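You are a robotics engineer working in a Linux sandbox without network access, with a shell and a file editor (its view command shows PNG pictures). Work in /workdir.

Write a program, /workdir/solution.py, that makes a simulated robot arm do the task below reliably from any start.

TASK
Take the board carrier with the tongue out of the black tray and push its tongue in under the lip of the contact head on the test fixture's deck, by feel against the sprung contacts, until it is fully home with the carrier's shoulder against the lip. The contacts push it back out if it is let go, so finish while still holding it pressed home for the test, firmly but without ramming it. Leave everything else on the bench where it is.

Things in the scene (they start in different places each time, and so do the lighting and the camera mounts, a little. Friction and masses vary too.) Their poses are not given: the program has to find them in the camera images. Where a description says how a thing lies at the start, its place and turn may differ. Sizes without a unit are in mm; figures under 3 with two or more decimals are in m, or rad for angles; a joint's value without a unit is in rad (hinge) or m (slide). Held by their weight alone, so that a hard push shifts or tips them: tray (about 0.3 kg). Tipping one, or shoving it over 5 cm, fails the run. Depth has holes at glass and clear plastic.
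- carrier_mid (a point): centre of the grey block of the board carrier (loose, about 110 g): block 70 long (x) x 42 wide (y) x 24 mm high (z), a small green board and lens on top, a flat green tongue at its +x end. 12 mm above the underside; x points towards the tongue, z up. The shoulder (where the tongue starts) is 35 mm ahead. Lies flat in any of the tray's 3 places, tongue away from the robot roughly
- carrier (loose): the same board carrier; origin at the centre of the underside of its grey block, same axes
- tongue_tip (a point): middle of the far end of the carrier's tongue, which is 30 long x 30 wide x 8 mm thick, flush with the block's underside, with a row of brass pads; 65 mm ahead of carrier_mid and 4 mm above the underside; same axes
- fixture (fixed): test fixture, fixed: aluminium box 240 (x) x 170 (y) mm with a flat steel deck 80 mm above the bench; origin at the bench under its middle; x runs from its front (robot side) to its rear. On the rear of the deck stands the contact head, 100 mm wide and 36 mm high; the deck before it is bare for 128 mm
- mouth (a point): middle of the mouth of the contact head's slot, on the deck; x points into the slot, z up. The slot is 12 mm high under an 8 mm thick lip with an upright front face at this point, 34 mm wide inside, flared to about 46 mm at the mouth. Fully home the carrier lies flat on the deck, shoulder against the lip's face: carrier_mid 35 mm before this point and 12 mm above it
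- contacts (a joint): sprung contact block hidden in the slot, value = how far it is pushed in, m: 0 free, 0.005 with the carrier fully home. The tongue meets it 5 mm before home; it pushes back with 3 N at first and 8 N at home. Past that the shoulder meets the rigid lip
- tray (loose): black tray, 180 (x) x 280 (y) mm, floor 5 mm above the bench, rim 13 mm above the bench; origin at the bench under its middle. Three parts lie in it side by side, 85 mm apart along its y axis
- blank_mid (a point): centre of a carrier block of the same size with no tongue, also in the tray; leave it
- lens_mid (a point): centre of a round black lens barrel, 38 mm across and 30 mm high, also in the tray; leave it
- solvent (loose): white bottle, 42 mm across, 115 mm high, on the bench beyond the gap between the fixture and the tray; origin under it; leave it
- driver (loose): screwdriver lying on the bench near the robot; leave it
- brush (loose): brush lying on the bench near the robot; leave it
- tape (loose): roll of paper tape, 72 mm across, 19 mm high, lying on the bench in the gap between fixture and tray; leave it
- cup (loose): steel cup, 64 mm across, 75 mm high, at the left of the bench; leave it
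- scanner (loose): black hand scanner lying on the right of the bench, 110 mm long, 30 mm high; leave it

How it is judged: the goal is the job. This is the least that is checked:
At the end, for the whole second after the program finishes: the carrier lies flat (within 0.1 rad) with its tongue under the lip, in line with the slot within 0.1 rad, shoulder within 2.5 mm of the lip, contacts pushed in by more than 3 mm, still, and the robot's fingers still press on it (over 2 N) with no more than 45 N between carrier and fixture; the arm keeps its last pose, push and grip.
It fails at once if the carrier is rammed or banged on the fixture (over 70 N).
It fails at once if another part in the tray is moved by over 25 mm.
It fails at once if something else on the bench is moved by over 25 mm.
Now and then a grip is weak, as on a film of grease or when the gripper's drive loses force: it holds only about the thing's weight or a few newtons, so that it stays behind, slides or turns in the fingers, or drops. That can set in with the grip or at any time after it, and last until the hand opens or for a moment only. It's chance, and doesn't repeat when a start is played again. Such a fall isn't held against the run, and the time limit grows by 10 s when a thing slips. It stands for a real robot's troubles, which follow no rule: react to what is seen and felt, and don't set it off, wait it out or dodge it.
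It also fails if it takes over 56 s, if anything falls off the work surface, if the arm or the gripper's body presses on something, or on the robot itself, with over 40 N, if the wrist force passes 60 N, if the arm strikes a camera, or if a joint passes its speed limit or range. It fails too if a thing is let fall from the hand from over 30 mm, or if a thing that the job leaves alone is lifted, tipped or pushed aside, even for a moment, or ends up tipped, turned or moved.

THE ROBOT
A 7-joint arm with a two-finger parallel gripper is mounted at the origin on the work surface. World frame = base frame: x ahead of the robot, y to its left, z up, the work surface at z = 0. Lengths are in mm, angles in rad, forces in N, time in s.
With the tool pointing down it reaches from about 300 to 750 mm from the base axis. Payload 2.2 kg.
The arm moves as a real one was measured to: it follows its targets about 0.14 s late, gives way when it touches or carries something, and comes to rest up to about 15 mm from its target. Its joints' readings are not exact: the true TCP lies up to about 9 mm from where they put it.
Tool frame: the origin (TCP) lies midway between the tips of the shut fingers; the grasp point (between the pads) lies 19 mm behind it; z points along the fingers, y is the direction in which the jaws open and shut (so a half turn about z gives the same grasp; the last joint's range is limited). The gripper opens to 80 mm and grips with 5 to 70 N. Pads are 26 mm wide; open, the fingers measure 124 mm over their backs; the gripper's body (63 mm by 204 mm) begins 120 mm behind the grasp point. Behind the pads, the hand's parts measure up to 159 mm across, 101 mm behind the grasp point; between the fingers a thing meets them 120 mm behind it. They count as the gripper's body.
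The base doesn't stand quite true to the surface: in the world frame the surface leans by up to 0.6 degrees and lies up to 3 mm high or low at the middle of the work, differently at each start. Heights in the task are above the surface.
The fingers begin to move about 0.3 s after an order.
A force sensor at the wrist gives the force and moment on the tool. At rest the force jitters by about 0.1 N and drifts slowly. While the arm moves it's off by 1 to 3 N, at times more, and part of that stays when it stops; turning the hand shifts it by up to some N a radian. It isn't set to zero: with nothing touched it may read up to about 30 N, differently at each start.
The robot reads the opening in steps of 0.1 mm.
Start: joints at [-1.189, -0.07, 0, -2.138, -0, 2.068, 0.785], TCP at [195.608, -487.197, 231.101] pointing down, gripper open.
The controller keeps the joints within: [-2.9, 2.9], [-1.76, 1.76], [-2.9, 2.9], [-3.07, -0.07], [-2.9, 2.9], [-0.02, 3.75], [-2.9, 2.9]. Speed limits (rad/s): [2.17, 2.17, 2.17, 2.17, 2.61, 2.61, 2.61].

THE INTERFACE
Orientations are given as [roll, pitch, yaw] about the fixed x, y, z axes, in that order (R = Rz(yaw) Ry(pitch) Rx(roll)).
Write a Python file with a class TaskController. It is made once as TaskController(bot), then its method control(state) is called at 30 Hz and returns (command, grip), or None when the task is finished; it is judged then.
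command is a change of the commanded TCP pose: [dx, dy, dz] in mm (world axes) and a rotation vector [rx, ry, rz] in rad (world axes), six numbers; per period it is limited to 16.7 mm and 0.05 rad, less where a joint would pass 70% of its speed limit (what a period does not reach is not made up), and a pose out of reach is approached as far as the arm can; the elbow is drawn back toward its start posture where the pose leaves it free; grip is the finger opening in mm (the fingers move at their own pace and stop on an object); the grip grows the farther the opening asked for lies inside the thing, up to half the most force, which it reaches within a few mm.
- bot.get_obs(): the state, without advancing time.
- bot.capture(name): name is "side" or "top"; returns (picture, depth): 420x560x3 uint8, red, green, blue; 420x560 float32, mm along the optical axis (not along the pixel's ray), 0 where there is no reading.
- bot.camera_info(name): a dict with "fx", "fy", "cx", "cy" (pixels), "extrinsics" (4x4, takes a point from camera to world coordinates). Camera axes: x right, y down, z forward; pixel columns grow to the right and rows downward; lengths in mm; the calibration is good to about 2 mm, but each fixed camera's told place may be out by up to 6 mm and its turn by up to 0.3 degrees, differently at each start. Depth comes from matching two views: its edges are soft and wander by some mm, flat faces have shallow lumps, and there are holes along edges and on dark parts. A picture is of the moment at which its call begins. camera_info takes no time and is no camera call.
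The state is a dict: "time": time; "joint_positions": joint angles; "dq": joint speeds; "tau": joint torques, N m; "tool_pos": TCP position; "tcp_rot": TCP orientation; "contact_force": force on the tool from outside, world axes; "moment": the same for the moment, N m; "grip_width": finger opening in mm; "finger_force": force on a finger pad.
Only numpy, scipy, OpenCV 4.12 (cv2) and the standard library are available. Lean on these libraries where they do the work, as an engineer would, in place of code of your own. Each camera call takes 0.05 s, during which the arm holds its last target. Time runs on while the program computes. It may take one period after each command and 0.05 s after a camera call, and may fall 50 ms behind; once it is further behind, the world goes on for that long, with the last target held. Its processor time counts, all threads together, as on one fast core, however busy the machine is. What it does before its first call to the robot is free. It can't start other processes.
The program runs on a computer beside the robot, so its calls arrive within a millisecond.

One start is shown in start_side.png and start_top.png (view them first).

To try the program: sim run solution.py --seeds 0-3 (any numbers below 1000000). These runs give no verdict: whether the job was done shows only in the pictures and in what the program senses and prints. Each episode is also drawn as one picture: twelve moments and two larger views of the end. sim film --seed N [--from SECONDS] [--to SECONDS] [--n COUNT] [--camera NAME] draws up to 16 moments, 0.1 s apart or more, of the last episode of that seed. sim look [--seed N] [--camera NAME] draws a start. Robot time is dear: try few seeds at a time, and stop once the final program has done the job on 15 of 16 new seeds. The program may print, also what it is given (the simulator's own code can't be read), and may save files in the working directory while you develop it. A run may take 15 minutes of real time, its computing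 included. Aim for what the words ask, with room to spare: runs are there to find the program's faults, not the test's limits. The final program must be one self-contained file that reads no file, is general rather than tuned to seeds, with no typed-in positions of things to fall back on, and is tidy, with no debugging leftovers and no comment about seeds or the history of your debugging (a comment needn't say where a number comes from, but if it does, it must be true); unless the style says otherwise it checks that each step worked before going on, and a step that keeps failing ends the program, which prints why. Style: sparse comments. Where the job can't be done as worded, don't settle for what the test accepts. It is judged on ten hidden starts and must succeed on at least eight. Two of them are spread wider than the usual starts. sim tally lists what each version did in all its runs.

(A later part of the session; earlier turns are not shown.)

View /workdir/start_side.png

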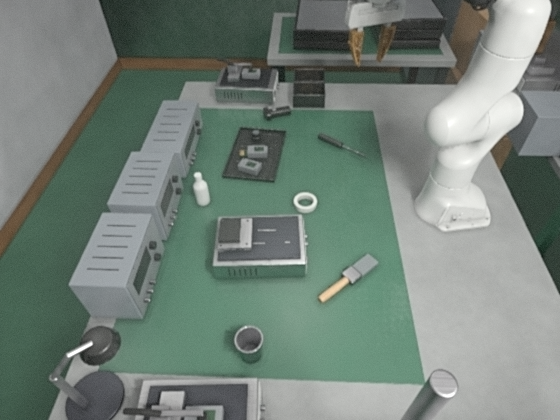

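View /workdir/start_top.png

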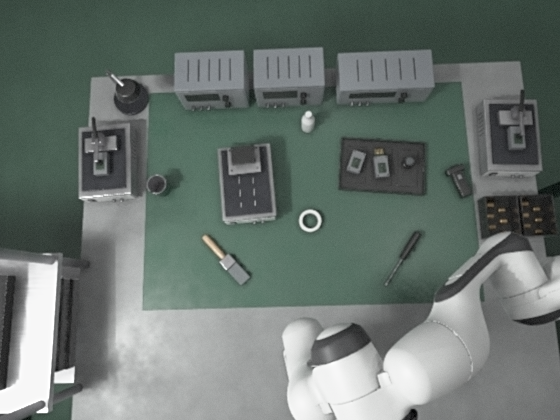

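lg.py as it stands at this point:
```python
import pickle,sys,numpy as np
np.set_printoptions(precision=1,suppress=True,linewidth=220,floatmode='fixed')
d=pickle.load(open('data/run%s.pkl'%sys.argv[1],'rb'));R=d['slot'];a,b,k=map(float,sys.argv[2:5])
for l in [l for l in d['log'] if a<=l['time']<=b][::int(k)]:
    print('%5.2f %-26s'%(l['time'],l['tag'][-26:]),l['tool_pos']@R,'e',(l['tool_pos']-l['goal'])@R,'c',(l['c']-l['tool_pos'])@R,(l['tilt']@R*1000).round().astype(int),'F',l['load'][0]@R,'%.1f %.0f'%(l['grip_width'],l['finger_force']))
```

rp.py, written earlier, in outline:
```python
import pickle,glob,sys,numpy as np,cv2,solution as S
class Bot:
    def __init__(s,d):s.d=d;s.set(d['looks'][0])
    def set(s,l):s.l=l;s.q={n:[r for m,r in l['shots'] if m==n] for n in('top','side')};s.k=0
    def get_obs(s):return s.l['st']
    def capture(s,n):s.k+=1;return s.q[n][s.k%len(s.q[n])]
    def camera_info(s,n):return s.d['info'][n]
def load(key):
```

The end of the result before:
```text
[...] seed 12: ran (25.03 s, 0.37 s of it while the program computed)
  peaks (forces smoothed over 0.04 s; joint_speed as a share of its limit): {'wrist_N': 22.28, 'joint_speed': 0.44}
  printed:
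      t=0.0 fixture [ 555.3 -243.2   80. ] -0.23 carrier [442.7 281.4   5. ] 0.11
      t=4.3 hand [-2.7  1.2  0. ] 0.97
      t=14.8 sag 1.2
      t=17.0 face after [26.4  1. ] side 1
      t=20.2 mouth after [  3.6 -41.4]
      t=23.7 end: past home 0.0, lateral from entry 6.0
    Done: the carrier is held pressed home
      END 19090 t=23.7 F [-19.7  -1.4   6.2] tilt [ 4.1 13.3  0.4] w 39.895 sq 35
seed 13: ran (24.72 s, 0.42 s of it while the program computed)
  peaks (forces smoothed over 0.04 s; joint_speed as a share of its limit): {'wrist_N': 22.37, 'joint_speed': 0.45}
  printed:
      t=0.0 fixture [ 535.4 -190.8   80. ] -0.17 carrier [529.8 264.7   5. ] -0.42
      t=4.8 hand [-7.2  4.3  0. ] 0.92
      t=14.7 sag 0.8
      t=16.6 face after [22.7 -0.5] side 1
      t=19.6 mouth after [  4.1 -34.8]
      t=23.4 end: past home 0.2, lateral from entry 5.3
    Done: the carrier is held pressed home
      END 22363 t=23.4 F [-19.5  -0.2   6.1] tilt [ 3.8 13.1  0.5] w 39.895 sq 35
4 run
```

```bash
cd /workdir; python3 lg.py 21784 13 27 4; echo;  python3 lg.py 19090 16 25 5; sim film --seed 8 --from 21 --to 28 --n 6 --camera top
```

```bash
cd /workdir; cat > rp3.py <<'E'
from rp import *
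d,b,c=load(sys.argv[1]);l=[l for l in d['looks'] if l['kind']=='survey'][1];b.set(l);T=[]
for n in('top','side'):
    V=S.View(b,n,3,np.zeros(3));u,v=V.project(c.fixture.pos).astype(int)
    T.append(cv2.resize((V.rgb[v-55:v+55,u-65:u+65]*1.2).clip(0,255).astype('u1'),None,fx=6,fy=6,interpolation=cv2.INTER_CUBIC))
cv2.imwrite('pics/a.png',np.hstack(T)[...,::-1])
E
python3 rp3.py 21784
```

View /workdir/pics/a.png

```text
13.02 t_down.set_down.touch_down [522.6 118.3 104.0] e [1.4 0.2 4.1] c [ 6.1  0.8 -1.8] [ 0  1 -1] F [ 0.2 -0.4 -0.6] 39.3 35
13.15 t_down.set_down.touch_down [523.0 118.6 101.3] e [1.9 0.4 4.4] c [ 5.0  0.4 -2.0] [ 0  1 -1] F [ 0.1  0.1 -0.3] 39.3 35
13.28 t_down.set_down.touch_down [523.5 118.8  98.8] e [2.3 0.7 4.7] c [ 3.7 -0.1 -2.4] [0 1 0] F [ 0.1  0.5 -0.5] 39.3 35
13.42 t_down.set_down.touch_down [523.9 118.9  96.2] e [2.7 0.8 5.1] c [ 2.2 -0.5 -2.8] [0 1 0] F [-0.3 -0.0 -0.2] 39.3 35
13.55 t_down.set_down.touch_down [524.5 118.9  93.9] e [3.3 0.8 5.7] c [ 0.4 -0.8 -3.4] [0 0 0] F [-0.2 -0.3  1.0] 39.3 35
13.68 t_down.set_down.touch_down [525.4 119.0  93.0] e [4.2 0.9 7.8] c [-2.1 -1.2 -5.5] [ 0 -3  0] F [-0.3  0.4  2.0] 39.3 35
13.82 t_down.set_down.touch_down [525.2 119.0  91.9] e [4.0 0.8 9.6] c [-3.6 -1.5 -7.3] [ 0 -6  0] F [-0.4  0.5  2.7] 39.3 35
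13.95 t_down.set_down.touch_down [524.8 119.0  90.5] e [ 3.7  0.8 11.2] c [-4.7 -1.9 -8.9] [ 0 -8  1] F [-0.2  0.7  3.2] 39.3 35
14.08 t_down.set_down.touch_down [524.5 118.9  89.3] e [ 3.4  0.8 12.9] c [ -5.8  -2.1 -10.6] [ -1 -10   1] F [-0.3  1.0  3.7] 39.3 35
14.22 n.set_down.touch_down.wait [524.2 118.8  88.1] e [ 3.1  0.7 12.4] c [ -6.7  -2.3 -10.1] [ -1 -11   1] F [0.5 0.7 4.5] 39.3 35
14.35 seat.find_face.find_face   [524.1 118.7  87.6] e [ 2.2  0.6 11.7] c [-6.8 -2.5 -9.4] [ -2 -11   1] F [-0.0  0.9  5.0] 39.3 35
14.48 seat.find_face.find_face   [524.1 118.5  87.6] e [-0.7  0.4 10.9] c [-3.8 -2.5 -8.6] [ -3 -11   1] F [-0.1  1.0  4.9] 39.3 35
14.62 seat.find_face.find_face   [524.3 117.8  87.5] e [-3.5 -0.4 10.1] c [-1.1 -1.7 -7.8] [ -3 -11   0] F [-0.1  1.0  4.8] 39.3 35
14.75 seat.find_face.find_face   [524.7 116.6  87.6] e [-6.0 -1.6  9.4] c [ 1.4 -0.1 -7.1] [ -4 -11  -2] F [-0.7  0.6  4.6] 39.3 35
14.88 seat.find_face.find_face   [525.7 115.4  88.1] e [-7.9 -2.7  9.3] c [ 3.3  2.0 -7.0] [-6 -7 -4] F [-1.3  0.2  3.9] 39.3 35
15.02 seat.find_face.find_face   [527.8 114.7  88.5] e [-8.7 -3.4  9.1] c [ 4.2  4.0 -6.8] [-7 -3 -6] F [-1.3 -0.2  4.8] 39.3 35
15.15 seat.find_face.find_face   [530.8 114.8  88.8] e [-8.7 -3.3  8.7] c [ 4.1  5.2 -6.4] [-8 -1 -7] F [-0.7 -0.1  4.6] 39.3 35
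15.28 seat.find_face.find_face   [533.9 115.5  89.0] e [-8.5 -2.6  8.3] c [ 4.0  5.7 -6.0] [-8  0 -7] F [-0.6  0.1  4.3] 39.3 35
15.42 seat.find_face.find_face   [536.8 116.4  89.1] e [-8.5 -1.7  8.2] c [ 4.0  5.6 -5.9] [-7  1 -7] F [-0.6 -0.1  3.9] 39.3 35
15.55 seat.find_face.find_face   [539.6 117.4  89.2] e [-8.7 -0.8  8.9] c [ 4.1  5.1 -6.6] [-5  1 -7] F [-0.9  0.3  4.4] 39.3 35
15.68 seat.find_face.find_face   [542.4 118.0  88.9] e [-8.8 -0.2  8.4] c [ 4.2  4.7 -6.0] [-3  1 -5] F [-0.9  0.2  4.2] 39.3 35
15.82 seat.find_face.find_face   [545.3 118.2  89.0] e [-8.8  0.1  7.9] c [ 4.3  4.5 -5.6] [-1  1 -2] F [-1.0 -0.2  4.5] 39.3 35
15.95 seat.find_face.find_face   [547.2 118.2  89.1] e [-9.9  0.0  8.4] c [ 5.3  4.4 -6.0] [-1  3 -1] F [-2.1 -0.1  4.7] 39.3 35
16.08 seat.find_face.find_face   [547.3 118.1  89.1] e [-12.5  -0.1   7.5] c [ 7.9  4.5 -5.2] [-1  9  0] F [-3.5 -0.4  5.0] 39.3 35
16.22 seat.find_face.find_face   [547.4 118.0  89.4] e [-14.4  -0.1   8.5] c [ 9.8  4.6 -6.2] [-2 12  1] F [-4.7 -0.5  5.4] 39.3 35
16.35 seat.find_face.find_face   [547.4 118.0  89.2] e [-16.0  -0.1   9.0] c [11.5  4.7 -6.6] [-2 13  1] F [-4.9 -0.3  5.6] 39.3 35
16.48 seat.find_mouth.find_mouth [547.4 118.0  88.9] e [-16.6  -1.8   8.2] c [12.0  6.4 -5.9] [-2 13  1] F [-5.3 -0.4  5.8] 39.3 35
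16.62 seat.find_mouth.find_mouth [547.4 118.1  88.9] e [-16.7  -3.5   7.1] c [12.2  8.3 -4.8] [-3 13  1] F [-5.1 -1.0  5.8] 39.3 35
16.75 seat.find_mouth.find_mouth [547.5 118.3  88.9] e [-16.9  -5.1   6.1] c [12.4 10.6 -3.7] [-3 13  2] F [-5.3 -1.8  5.9] 39.3 35
16.88 seat.find_mouth.find_mouth [547.5 118.9  89.0] e [-16.9  -6.2   5.0] c [12.3 13.0 -2.7] [-3 12  3] F [-5.5 -2.1  5.7] 39.3 35
17.02 seat.find_mouth.find_mouth [547.6 120.9  89.1] e [-16.6  -5.9   4.5] c [12.0 14.1 -2.2] [-3 11  6] F [-5.8 -2.6  6.0] 39.3 35
17.15 seat.find_mouth.find_mouth [547.7 124.2  89.3] e [-16.4  -4.3   5.4] c [11.9 13.5 -3.1] [-1  8 10] F [-5.7 -1.8  5.2] 39.3 35
17.28 seat.find_mouth.find_mouth [547.8 127.4  89.5] e [-16.2  -2.9   6.2] c [11.6 12.4 -3.9] [ 0  6 12] F [-5.8 -2.0  4.7] 39.3 35
17.42 seat.find_mouth.find_mouth [547.9 129.8  89.7] e [-16.0  -2.2   7.0] c [11.5 11.6 -4.7] [ 1  4 10] F [-5.5 -2.1  4.7] 39.3 35
17.55 seat.find_mouth.find_mouth [547.9 131.8  89.5] e [-15.7  -1.9   7.5] c [11.2 11.1 -5.2] [1 3 5] F [-6.2 -2.0  4.7] 39.3 35
17.68 seat.find_mouth.find_mouth [547.9 133.5  89.2] e [-15.3  -2.0   7.8] c [10.7 10.9 -5.5] [1 2 2] F [-6.4 -1.9  5.0] 39.3 35
17.82 seat.find_mouth.find_mouth [547.9 135.0  89.0] e [-14.9  -2.2   6.8] c [10.3 10.9 -4.5] [1 0 0] F [-6.1 -2.0  4.7] 39.3 35
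17.95 seat.find_mouth.find_mouth [547.9 136.5  89.1] e [-14.7  -2.4   6.2] c [10.1 11.1 -3.9] [ 1 -1 -1] F [-5.6 -2.3  4.8] 39.3 35
18.08 seat.find_mouth.find_mouth [547.9 138.2  89.2] e [-14.8  -2.5   6.7] c [10.2 11.0 -4.3] [ 1 -3 -1] F [-4.9 -1.9  4.3] 39.3 35
18.22 seat.find_mouth.find_mouth [547.9 140.0  89.2] e [-15.1  -2.4   7.3] c [10.5 10.9 -5.0] [ 1 -4 -1] F [-4.7 -2.0  4.2] 39.3 35
18.35 seat.push_home.push_home   [550.2 142.4  89.2] e [-14.6  -5.0   7.6] c [10.0 13.3 -5.3] [  4 -12   1] F [-0.8  0.1  3.3] 39.3 35
18.48 seat.push_home.push_home   [554.1 146.5  88.6] e [-13.7  -0.9   7.2] c [ 9.1  9.1 -4.9] [  7 -22   5] F [-1.0 -0.8  2.9] 39.3 35
18.62 seat.push_home.push_home   [557.7 149.7  88.2] e [-13.0   2.2   6.6] c [ 8.5  5.5 -4.2] [  8 -25   7] F [-0.5 -0.0  3.4] 39.3 35
18.75 seat.push_home.push_home   [562.2 150.6  88.2] e [-11.4   3.2   6.4] c [ 6.8  3.4 -4.1] [  8 -27   6] F [-0.8  0.1  3.0] 39.3 35
18.88 seat.push_home.push_home   [565.6 149.7  88.3] e [-11.0   2.2   6.3] c [ 6.4  3.2 -4.0] [  6 -20   3] F [-0.6  0.2  3.2] 39.3 35
19.02 seat.push_home.push_home   [569.0 148.6  88.9] e [-10.5   1.1   6.7] c [ 6.0  3.7 -4.3] [  3 -12   0] F [-1.0 -0.1  3.5] 39.3 35
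19.15 seat.push_home.push_home   [572.4 147.8  89.2] e [-10.1   0.4   7.1] c [ 5.5  4.2 -4.8] [ 1 -6 -3] F [-1.1 -0.0  3.4] 39.3 35
19.28 seat.push_home.push_home   [572.4 147.7  89.0] e [-13.0   0.3   6.4] c [ 8.4  4.2 -4.0] [-1  5 -3] F [-3.7  0.2  4.8] 39.3 35
19.42 seat.push_home.push_home   [572.7 147.7  89.7] e [-15.6   0.3   7.3] c [11.0  4.1 -5.0] [-3 11 -4] F [-4.3  0.1  5.1] 39.3 35
19.55 seat.push_home.push_home   [573.6 147.8  89.7] e [-17.6   0.3   8.0] c [13.1  3.9 -5.7] [-3 12 -5] F [-4.8 -0.1  4.8] 39.3 35
19.68 seat.push_home.push_home   [574.3 147.8  89.1] e [-19.8   0.3   8.1] c [15.3  3.8 -5.8] [-3 12 -5] F [-6.2  0.4  6.0] 39.3 35
19.82 seat.push_home.push_home   [575.2 147.8  89.0] e [-22.0   0.4   6.8] c [17.4  3.6 -4.5] [-2 12 -5] F [-7.0  0.1  6.0] 39.3 35
19.95 seat.push_home.push_home   [576.0 147.8  89.3] e [-24.0   0.4   6.9] c [19.5  3.4 -4.5] [-2 11 -6] F [-7.9  0.2  5.8] 39.3 35
20.08 seat.push_home.push_home   [576.8 147.8  89.3] e [-26.2   0.4   7.5] c [21.6  3.3 -5.2] [-2 10 -6] F [-8.6  0.3  6.0] 39.3 35
20.22 seat.push_home.push_home   [577.4 147.8  88.8] e [-28.5   0.4   6.3] c [23.9  3.1 -4.0] [-2 11 -6] F [-9.7  0.1  6.4] 39.3 35
20.35 seat.push_home.push_home   [577.5 147.8  88.7] e [-31.3   0.3   4.9] c [26.8  3.0 -2.6] [-3 12 -6] F [-10.6  -0.3   6.3] 39.3 35
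20.48 seat.push_home.push_home   [577.6 147.7  88.9] e [-34.2   0.2   3.9] c [29.6  3.0 -1.6] [-3 14 -4] F [-11.7  -0.3   6.0] 39.3 35
20.62 seat.push_home.push_home   [577.7 147.6  89.0] e [-37.0   0.1   2.9] c [32.4  3.1 -0.6] [-2 15 -3] F [-12.5  -0.3   5.9] 39.3 35
20.75 seat.push_home.push_home   [577.8 147.5  89.1] e [-39.5   0.1   2.0] c [35.0  3.1  0.4] [-2 16 -2] F [-13.6  -0.1   5.6] 39.3 35
20.88 seat.push_home.push_home   [577.8 147.5  89.1] e [-41.6   0.1   1.0] c [37.0  3.1  1.4] [-2 16 -1] F [-14.4  -0.1   5.8] 39.3 35
21.02 seat.push_home.push_home   [577.9 147.5  89.1] e [-43.4   0.1   0.8] c [38.8  3.1  1.5] [-2 16 -1] F [-14.9  -0.1   5.7] 39.3 35
21.15 seat.push_home.push_home   [577.9 147.5  89.1] e [-45.0   0.0   1.0] c [40.4  3.1  1.3] [-2 16 -1] F [-15.1   0.0   5.7] 39.3 35
21.28 seat.push_home.push_home   [577.9 147.5  89.1] e [-46.5   0.0   1.7] c [41.9  3.1  0.7] [-2 16 -1] F [-15.4  -0.1   5.8] 39.3 35
21.42 seat.push_home.push_home   [578.0 147.5  89.1] e [-47.5   0.0   2.3] c [42.9  3.0  0.0] [-2 15 -1] F [-16.5  -0.2   6.1] 39.3 35
21.55 seat.push_home.push_home   [578.1 147.5  89.1] e [-48.0   0.0   3.0] c [43.4  3.0 -0.6] [-2 15  0] F [-17.6  -0.4   6.7] 39.3 35
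21.68 ush_home.confirm_hold.wait [578.1 147.5  89.0] e [-47.9   0.1   3.0] c [43.3  3.0 -0.7] [-2 15  0] F [-18.5  -0.5   7.1] 39.3 35
21.82 ush_home.confirm_hold.wait [578.2 147.5  88.5] e [-47.8   0.1   2.5] c [43.3  3.0 -0.2] [-2 14  0] F [-18.8  -0.8   7.5] 39.3 35
21.95 ush_home.confirm_hold.wait [578.3 147.6  87.6] e [-47.7   0.1   1.6] c [43.1  3.0  0.8] [-2 11  0] F [-21.4  -1.8  12.1] 39.4 35
22.08 seat.back_off              [577.4 147.4  87.4] e [ 5.1 -0.1 -0.2] c [-9.5 -1.7  2.5] [-3 14  0] F [-7.4 -0.4  7.1] 39.3 35
22.22 seat.back_off              [573.8 147.4  87.9] e [ 7.4 -0.1 -1.0] c [-11.4  -1.7   3.3] [-6 16  2] F [-3.9 -0.8  5.3] 39.3 35
22.35 seat.back_off              [572.1 147.8  89.8] e [11.7  0.3  0.9] c [-16.1  -2.1   1.4] [-4  4  2] F [0.9 0.2 2.3] 39.3 35
22.48 seat.back_off              [568.6 147.6  88.7] e [14.2  0.0  0.3] c [-20.4  -1.9   2.1] [-3 -2  3] F [ 0.8 -0.0  2.4] 39.3 35
22.62 seat.back_off              [563.7 147.5  87.9] e [15.3 -0.0 -0.6] c [-21.5  -1.9   2.9] [-2 -6  2] F [ 0.7 -0.0  3.5] 39.3 35
22.75 seat.back_off              [557.3 147.4  88.3] e [15.0 -0.1 -0.3] c [-21.2  -1.8   2.6] [-2 -6  2] F [ 0.4 -0.4  2.8] 39.3 35
22.88 seat.back_off              [550.6 147.3  88.5] e [12.2 -0.3 -0.2] c [-18.4  -1.6   2.6] [-3 -5  2] F [0.5 0.0 2.7] 39.3 35
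23.02 seat.back_off              [545.0 147.1  88.6] e [ 6.7 -0.4 -0.1] c [-12.9  -1.5   2.5] [-3 -4  2] F [0.2 0.7 2.2] 39.3 35
23.15 withdraw.open_jaws.until   [542.4 146.8  88.8] e [ 4.1 -0.7  0.1] c [-11.6  -1.0   2.2] [-3 -4  2] F [0.3 0.4 2.4] 39.3 35
23.28 withdraw.open_jaws.until   [541.4 146.6  88.6] e [ 3.0 -1.0 -0.1] c [-12.0  -0.4   2.4] [-3 -3  2] F [0.7 0.1 2.8] 39.3 35
23.42 withdraw.open_jaws.until   [540.7 146.5  88.6] e [ 2.4 -1.1 -0.1] c [-12.3   0.1   2.5] [-3 -3  2] F [0.4 0.2 2.7] 40.7 13
23.55 withdraw.open_jaws.until   [537.8 146.0  86.5] e [-0.6 -1.6 -2.2] c [-9.7  1.2  4.6] [-5  2  2] F [-0.0 -0.5  0.8] 51.8 0
23.68 withdraw.move              [535.0 145.6  84.4] e [-3.3 -2.0 -4.3] c [-6.0  2.3  7.5] [-6  7  2] F [-0.4  0.1  0.5] 61.1 0
23.82 withdraw.move              [534.8 145.7  84.3] e [-3.5 -1.8 -5.9] c [-4.3  3.0 10.9] [-6  7  6] F [ 0.0 -0.0  0.6] 61.9 0
23.95 withdraw.move              [535.6 145.9  86.0] e [ -2.8  -1.7 -14.2] c [-4.1  3.3 20.3] [-5  4 32] F [-0.3 -0.3  0.4] 62.0 0
24.08 withdraw.move              [537.4 146.4  92.4] e [ -0.9  -1.1 -29.7] c [-6.0  2.8 35.8] [-3 -4 75] F [-0.7 -0.6  0.0] 62.0 0
24.22 withdraw.move              [536.7 146.1 108.1] e [ -1.6  -1.3 -40.0] c [-5.3  3.0 46.1] [-4 -5 99] F [-0.7 -0.3 -0.5] 62.0 0
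24.35 withdraw.move              [536.5 145.9 134.2] e [  0.7   2.1 -38.2] c [-7.6 -0.5 44.4] [ -6  -6 107] F [-1.2 -0.1  0.0] 62.0 0
24.48 withdraw.move              [535.3 143.6 162.5] e [ 12.3  19.0 -25.4] c [-19.1 -17.3  31.5] [ -6  -9 110] F [-0.5  0.3  1.6] 62.0 0
24.62 withdraw.move              [529.5 131.8 184.3] e [30.8 43.6 -9.2] c [-37.7 -42.0  15.3] [ -8  -9 113] F [0.1 1.0 1.6] 62.0 0
24.75 withdraw.move              [515.6 103.9 194.8] e [44.6 57.2 -1.5] c [-51.4 -55.5   7.6] [ -6  -6 114] F [-3.0  0.6  0.6] 62.0 0
24.88 withdraw.move              [492.0  62.3 197.5] e [48.7 57.2 -1.4] c [-55.6 -55.6   7.5] [  1   2 110] F [-2.2 -0.3  2.8] 62.0 0
25.02 withdraw.move              [463.0  16.2 199.6] e [47.6 52.8 -1.9] c [-54.5 -51.2   8.0] [  8   8 106] F [-1.8 -0.8  1.2] 62.0 0
25.15 withdraw.move              [432.2 -28.4 202.7] e [44.7 49.9 -1.3] c [-51.6 -48.3   7.4] [ 11  10 104] F [-3.0 -1.4 -0.1] 62.0 0
25.28 withdraw.move              [401.5 -70.8 206.1] e [41.8 49.3 -0.5] c [-48.7 -47.7   6.6] [ 13  10 103] F [-2.6 -1.3  1.5] 62.0 0
25.42 withdraw.move              [ 371.3 -112.4  209.2] e [39.4 49.3 -0.1] c [-46.3 -47.7   6.2] [13  8 96] F [-4.3 -1.4  0.4] 62.0 0
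25.55 withdraw.move              [ 341.7 -153.7  212.0] e [37.7 49.8  0.1] c [-44.6 -48.2   6.0] [12  5 85] F [-4.9 -1.1  0.0] 62.0 0
25.68 withdraw.move              [ 312.7 -194.7  214.7] e [36.5 50.5  0.3] c [-43.4 -48.9   5.9] [12  1 82] F [-4.9 -0.7  1.7] 62.0 0
25.82 withdraw.move              [ 283.5 -235.0  216.2] e [35.2 51.9 -0.8] c [-42.1 -50.3   7.0] [12 -6 82] F [-6.5 -0.9  1.5] 62.0 0
25.95 withdraw.move              [ 253.1 -272.2  216.9] e [32.6 56.4 -2.7] c [-39.4 -54.7   8.9] [ 13 -15  83] F [-7.1 -0.3  0.5] 62.0 0
26.08 withdraw.move              [ 224.2 -308.3  222.2] e [31.5 62.0 -0.0] c [-38.4 -60.3   6.1] [ 10 -32  77] F [-6.9  1.2  0.9] 62.0 0
26.22 withdraw.move              [ 195.6 -345.9  228.3] e [30.7 66.1  3.5] c [-37.6 -64.4   2.6] [  6 -43  46] F [-7.5  1.7  0.4] 62.0 0
26.35 withdraw.move              [ 165.3 -386.3  232.6] e [28.2 67.2  5.3] c [-35.1 -65.5   0.9] [ -2 -38  10] F [-8.0  2.1  0.7] 62.0 0
26.48 withdraw.move              [ 137.6 -426.3  235.4] e [25.4 64.6  5.7] c [-32.3 -63.0   0.4] [ -4 -37 -10] F [-7.6  1.2  0.5] 62.0 0
26.62 withdraw.move              [ 112.4 -464.2  237.5] e [14.2 47.6  6.5] c [-21.1 -45.9  -0.4] [ -3 -37 -18] F [-8.5  1.3  0.6] 62.0 0
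26.75 withdraw.move              [  94.0 -493.8  237.8] e [-1.4 22.2  6.6] c [ -5.5 -20.6  -0.4] [ -7 -27 -22] F [-9.5 -0.0  1.7] 62.0 0
26.88 withdraw.wait              [  87.0 -508.2  235.3] e [-8.2  8.0  4.0] c [ 1.3 -6.4  2.1] [ -7 -12 -23] F [-9.1  0.1  1.0] 62.0 0

16.00 seat.find_face.find_face   [542.1 -79.8  89.4] e [-8.8  0.4  3.7] c [ 9.7 -3.3 -0.9] [ 3 -7  4] F [-0.5  0.2  2.5] 39.9 35
16.17 seat.find_face.find_face   [545.9 -79.9  89.4] e [-8.7  0.2  3.7] c [ 9.6 -3.2 -0.8] [ 4 -4  5] F [-0.4 -0.1  2.4] 39.9 35
16.33 seat.find_face.find_face   [549.9 -79.8  89.4] e [-8.4  0.3  3.6] c [ 9.2 -3.4 -0.8] [ 4 -2  6] F [-0.4 -0.2  2.8] 39.9 35
16.50 seat.find_face.find_face   [553.1 -79.7  89.5] e [-8.9  0.4  3.6] c [ 9.8 -3.7 -0.8] [4 1 6] F [-2.0  0.1  1.9] 39.9 35
16.67 seat.find_face.find_face   [553.1 -79.6  89.6] e [-12.1   0.6   3.3] c [13.0 -4.1 -0.5] [6 8 3] F [-3.9 -0.1  3.6] 39.9 35
16.83 seat.find_face.find_face   [553.2 -79.4  89.6] e [-14.4   0.7   2.8] c [15.3 -4.6  0.1] [ 6 12  0] F [-5.0 -0.1  4.2] 39.9 35
17.00 seat.find_mouth.find_mouth [553.2 -79.4  89.6] e [-16.0   1.6   2.0] c [16.9 -5.9  0.8] [ 5 12 -1] F [-5.3 -0.2  3.5] 39.9 35
17.17 seat.find_mouth.find_mouth [553.2 -79.4  89.6] e [-16.1   3.7   1.6] c [17.0 -8.4  1.2] [ 4 12 -1] F [-5.4  0.7  3.8] 39.9 35
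17.33 seat.find_mouth.find_mouth [553.2 -79.5  89.6] e [-16.1   5.8   0.9] c [ 17.0 -11.7   1.9] [ 5 12 -1] F [-5.8  1.7  4.4] 39.9 35
17.50 seat.find_mouth.find_mouth [553.2 -80.2  89.6] e [-15.7   7.2   0.1] c [ 16.6 -15.2   2.7] [ 4 12 -1] F [-6.1  2.1  4.0] 39.9 35
17.67 seat.find_mouth.find_mouth [553.3 -84.7  89.8] e [-15.6   4.9   0.2] c [ 16.5 -14.4   2.6] [ 1 10 -5] F [-5.7  1.1  1.5] 39.9 35
17.83 seat.find_mouth.find_mouth [553.1 -87.3  89.6] e [-15.4   4.5   0.2] c [ 16.3 -14.5   2.6] [ 1 10 -9] F [-6.5  3.3  2.9] 39.9 35
18.00 seat.find_mouth.find_mouth [553.1 -87.4  89.6] e [-14.5   6.6  -0.3] c [ 15.4 -18.2   3.1] [ 1  9 -9] F [-7.1  4.6  4.4] 39.9 35
18.17 seat.find_mouth.find_mouth [553.1 -89.3  89.6] e [-13.2   6.8  -1.1] c [ 14.1 -20.7   3.9] [ 1  8 -9] F [-6.9  2.8  3.9] 39.9 35
18.33 seat.find_mouth.find_mouth [553.0 -97.4  89.6] e [-12.7   0.9  -1.6] c [ 13.6 -14.8   4.5] [  0   4 -11] F [-5.9  2.1  3.3] 39.9 35
18.50 seat.find_mouth.find_mouth [ 552.9 -102.7   89.6] e [-12.6  -2.3  -1.7] c [ 13.5 -11.2   4.5] [ -2   1 -12] F [-5.8  1.9  2.0] 39.9 35
18.67 seat.find_mouth.find_mouth [ 552.8 -104.4   89.6] e [-12.5  -1.7  -1.6] c [13.4 -9.3  4.4] [-2  0 -9] F [-5.4  1.5  2.3] 39.9 35
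18.83 seat.find_mouth.find_mouth [ 552.8 -104.6   89.6] e [-12.7   0.2  -1.6] c [13.6 -9.7  4.4] [-2 -1 -5] F [-5.1  1.7  2.5] 39.9 35
19.00 seat.find_mouth.find_mouth [ 552.8 -104.9   89.6] e [-12.9   2.1  -1.7] c [ 13.8 -10.9   4.5] [-2 -1 -1] F [-5.1  1.8  2.9] 39.9 35
19.17 seat.find_mouth.find_mouth [ 552.8 -105.9   89.6] e [-13.2   3.2  -1.6] c [ 14.1 -12.2   4.5] [-1 -1  1] F [-4.9  1.9  1.2] 39.9 35
19.33 seat.find_mouth.find_mouth [ 552.7 -109.2   89.7] e [-13.9   2.1  -0.9] c [ 14.8 -11.1   3.7] [-2 -3  1] F [-4.1  1.7  1.1] 39.9 35
19.50 seat.find_mouth.find_mouth [ 552.7 -112.0   89.7] e [-15.0   1.4  -0.4] c [15.8 -9.9  3.2] [-2 -5  0] F [-4.0  1.0  1.1] 39.9 35
19.67 seat.find_mouth.find_mouth [ 552.7 -113.3   89.7] e [-15.9   2.4  -0.0] c [ 16.8 -10.5   2.8] [-2 -5  0] F [-3.7  1.2  1.7] 39.9 35
19.83 seat.find_mouth.find_mouth [ 552.7 -114.3   89.7] e [-17.2   3.5   0.3] c [ 18.1 -11.8   2.5] [-1 -6  1] F [-3.9  1.5  2.0] 39.9 35
20.00 seat.find_mouth.find_mouth [ 552.8 -116.0   89.7] e [-17.4   4.0   0.2] c [ 18.3 -12.9   2.7] [-1 -6  2] F [-5.6  2.0  2.9] 39.9 35
20.17 seat.find_mouth.find_mouth [ 553.4 -118.5   89.8] e [-17.0   3.6   0.2] c [ 17.9 -13.3   2.6] [-2 -7  2] F [-1.3  0.5  0.0] 39.9 35
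20.33 seat.push_home.push_home   [ 561.6 -124.7   91.0] e [-13.2   1.1   2.4] c [ 14.1 -10.8   0.4] [ -5 -18  -3] F [ 0.3 -0.2  0.5] 39.9 35
20.50 seat.push_home.push_home   [ 567.2 -129.4   90.0] e [-11.2  -3.5   1.7] c [12.1 -5.8  1.1] [ -6 -20  -5] F [-2.9  1.2  3.8] 39.9 35
20.67 seat.push_home.push_home   [ 567.3 -129.1   89.9] e [-14.8  -3.3   1.6] c [15.7 -4.3  1.2] [ -4 -12  -4] F [-3.8 -0.1  2.2] 39.9 35
20.83 seat.push_home.push_home   [ 573.4 -127.8   89.9] e [-12.4  -2.0   2.2] c [13.3 -4.3  0.6] [ -4 -15   0] F [-0.6 -0.3  2.2] 39.9 35
21.00 seat.push_home.push_home   [ 577.6 -127.0   90.0] e [-11.8  -1.2   2.4] c [12.7 -4.4  0.4] [-2 -7  3] F [-3.0  0.1  2.6] 39.9 35
21.17 seat.push_home.push_home   [ 577.9 -127.0   90.1] e [-15.2  -1.2   2.4] c [16.1 -3.9  0.5] [0 4 3] F [-4.5 -0.5  3.1] 39.9 35
21.33 seat.push_home.push_home   [ 579.1 -127.0   90.1] e [-17.7  -1.2   2.1] c [18.6 -3.3  0.8] [1 9 4] F [-5.6 -0.6  3.9] 39.9 35
21.50 seat.push_home.push_home   [ 580.1 -127.0   90.2] e [-20.4  -1.2   1.6] c [21.2 -2.7  1.2] [ 2 11  4] F [-6.4 -0.7  3.6] 39.9 35
21.67 seat.push_home.push_home   [ 581.1 -127.0   90.2] e [-23.0  -1.2   1.2] c [23.9 -2.1  1.6] [ 2 12  5] F [-7.5 -1.2  4.1] 39.9 35
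21.83 seat.push_home.push_home   [ 582.1 -127.0   90.2] e [-25.7  -1.2   0.6] c [26.6 -1.5  2.2] [ 2 11  5] F [-8.6 -1.2  3.9] 39.9 35
22.00 seat.push_home.push_home   [ 582.5 -127.0   90.3] e [-28.9  -1.2   0.0] c [29.8 -0.9  2.8] [ 2 12  5] F [-10.0  -1.0   4.3] 39.9 35
22.17 seat.push_home.push_home   [ 582.6 -126.9   90.3] e [-32.5  -1.1  -0.7] c [33.4 -0.4  3.5] [ 2 14  4] F [-11.2  -1.1   4.3] 39.9 35
22.33 seat.push_home.push_home   [ 582.7 -126.8   90.3] e [-36.1  -1.0  -1.4] c [37.0  0.1  4.2] [ 2 15  3] F [-12.7  -1.4   4.4] 39.9 35
22.50 seat.push_home.push_home   [ 582.8 -126.8   90.3] e [-39.1  -1.0  -2.2] c [40.0  0.5  5.0] [ 1 15  2] F [-13.9  -1.6   4.5] 39.9 35
22.67 seat.push_home.push_home   [ 582.8 -126.8   90.3] e [-41.7  -0.9  -2.9] c [42.6  1.0  5.7] [ 1 15  2] F [-14.5  -1.8   4.2] 39.9 35
22.83 seat.push_home.push_home   [ 582.9 -126.8   90.3] e [-43.9  -0.8  -3.5] c [44.7  1.3  6.4] [ 0 15  2] F [-14.8  -2.1   4.1] 39.9 35
23.00 seat.push_home.push_home   [ 582.9 -126.7   90.4] e [-45.9  -0.6  -4.1] c [46.7  1.5  6.9] [ 0 15  1] F [-15.0  -2.3   3.8] 39.9 35
23.17 seat.push_home.push_home   [ 583.0 -126.8   90.4] e [-47.3  -0.3  -4.7] c [48.2  1.6  7.5] [ 0 15  1] F [-16.4  -2.2   4.1] 39.9 35
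23.33 ush_home.confirm_hold.wait [ 583.0 -126.8   90.4] e [-48.0  -0.2  -5.4] c [48.9  1.6  8.3] [ 1 15  1] F [-17.5  -2.1   4.6] 39.9 35
23.50 ush_home.confirm_hold.wait [ 583.1 -126.8   90.4] e [-47.9  -0.2  -5.4] c [48.8  1.7  8.2] [ 1 14  1] F [-18.5  -1.7   5.0] 39.9 35
23.67 ush_home.confirm_hold.wait [ 583.2 -126.8   90.4] e [-47.8  -0.2  -5.4] c [48.7  1.7  8.3] [ 1 14  0] F [-19.9  -1.2   6.5] 39.9 35
picture: /workdir/pics/part_1_8.png
```

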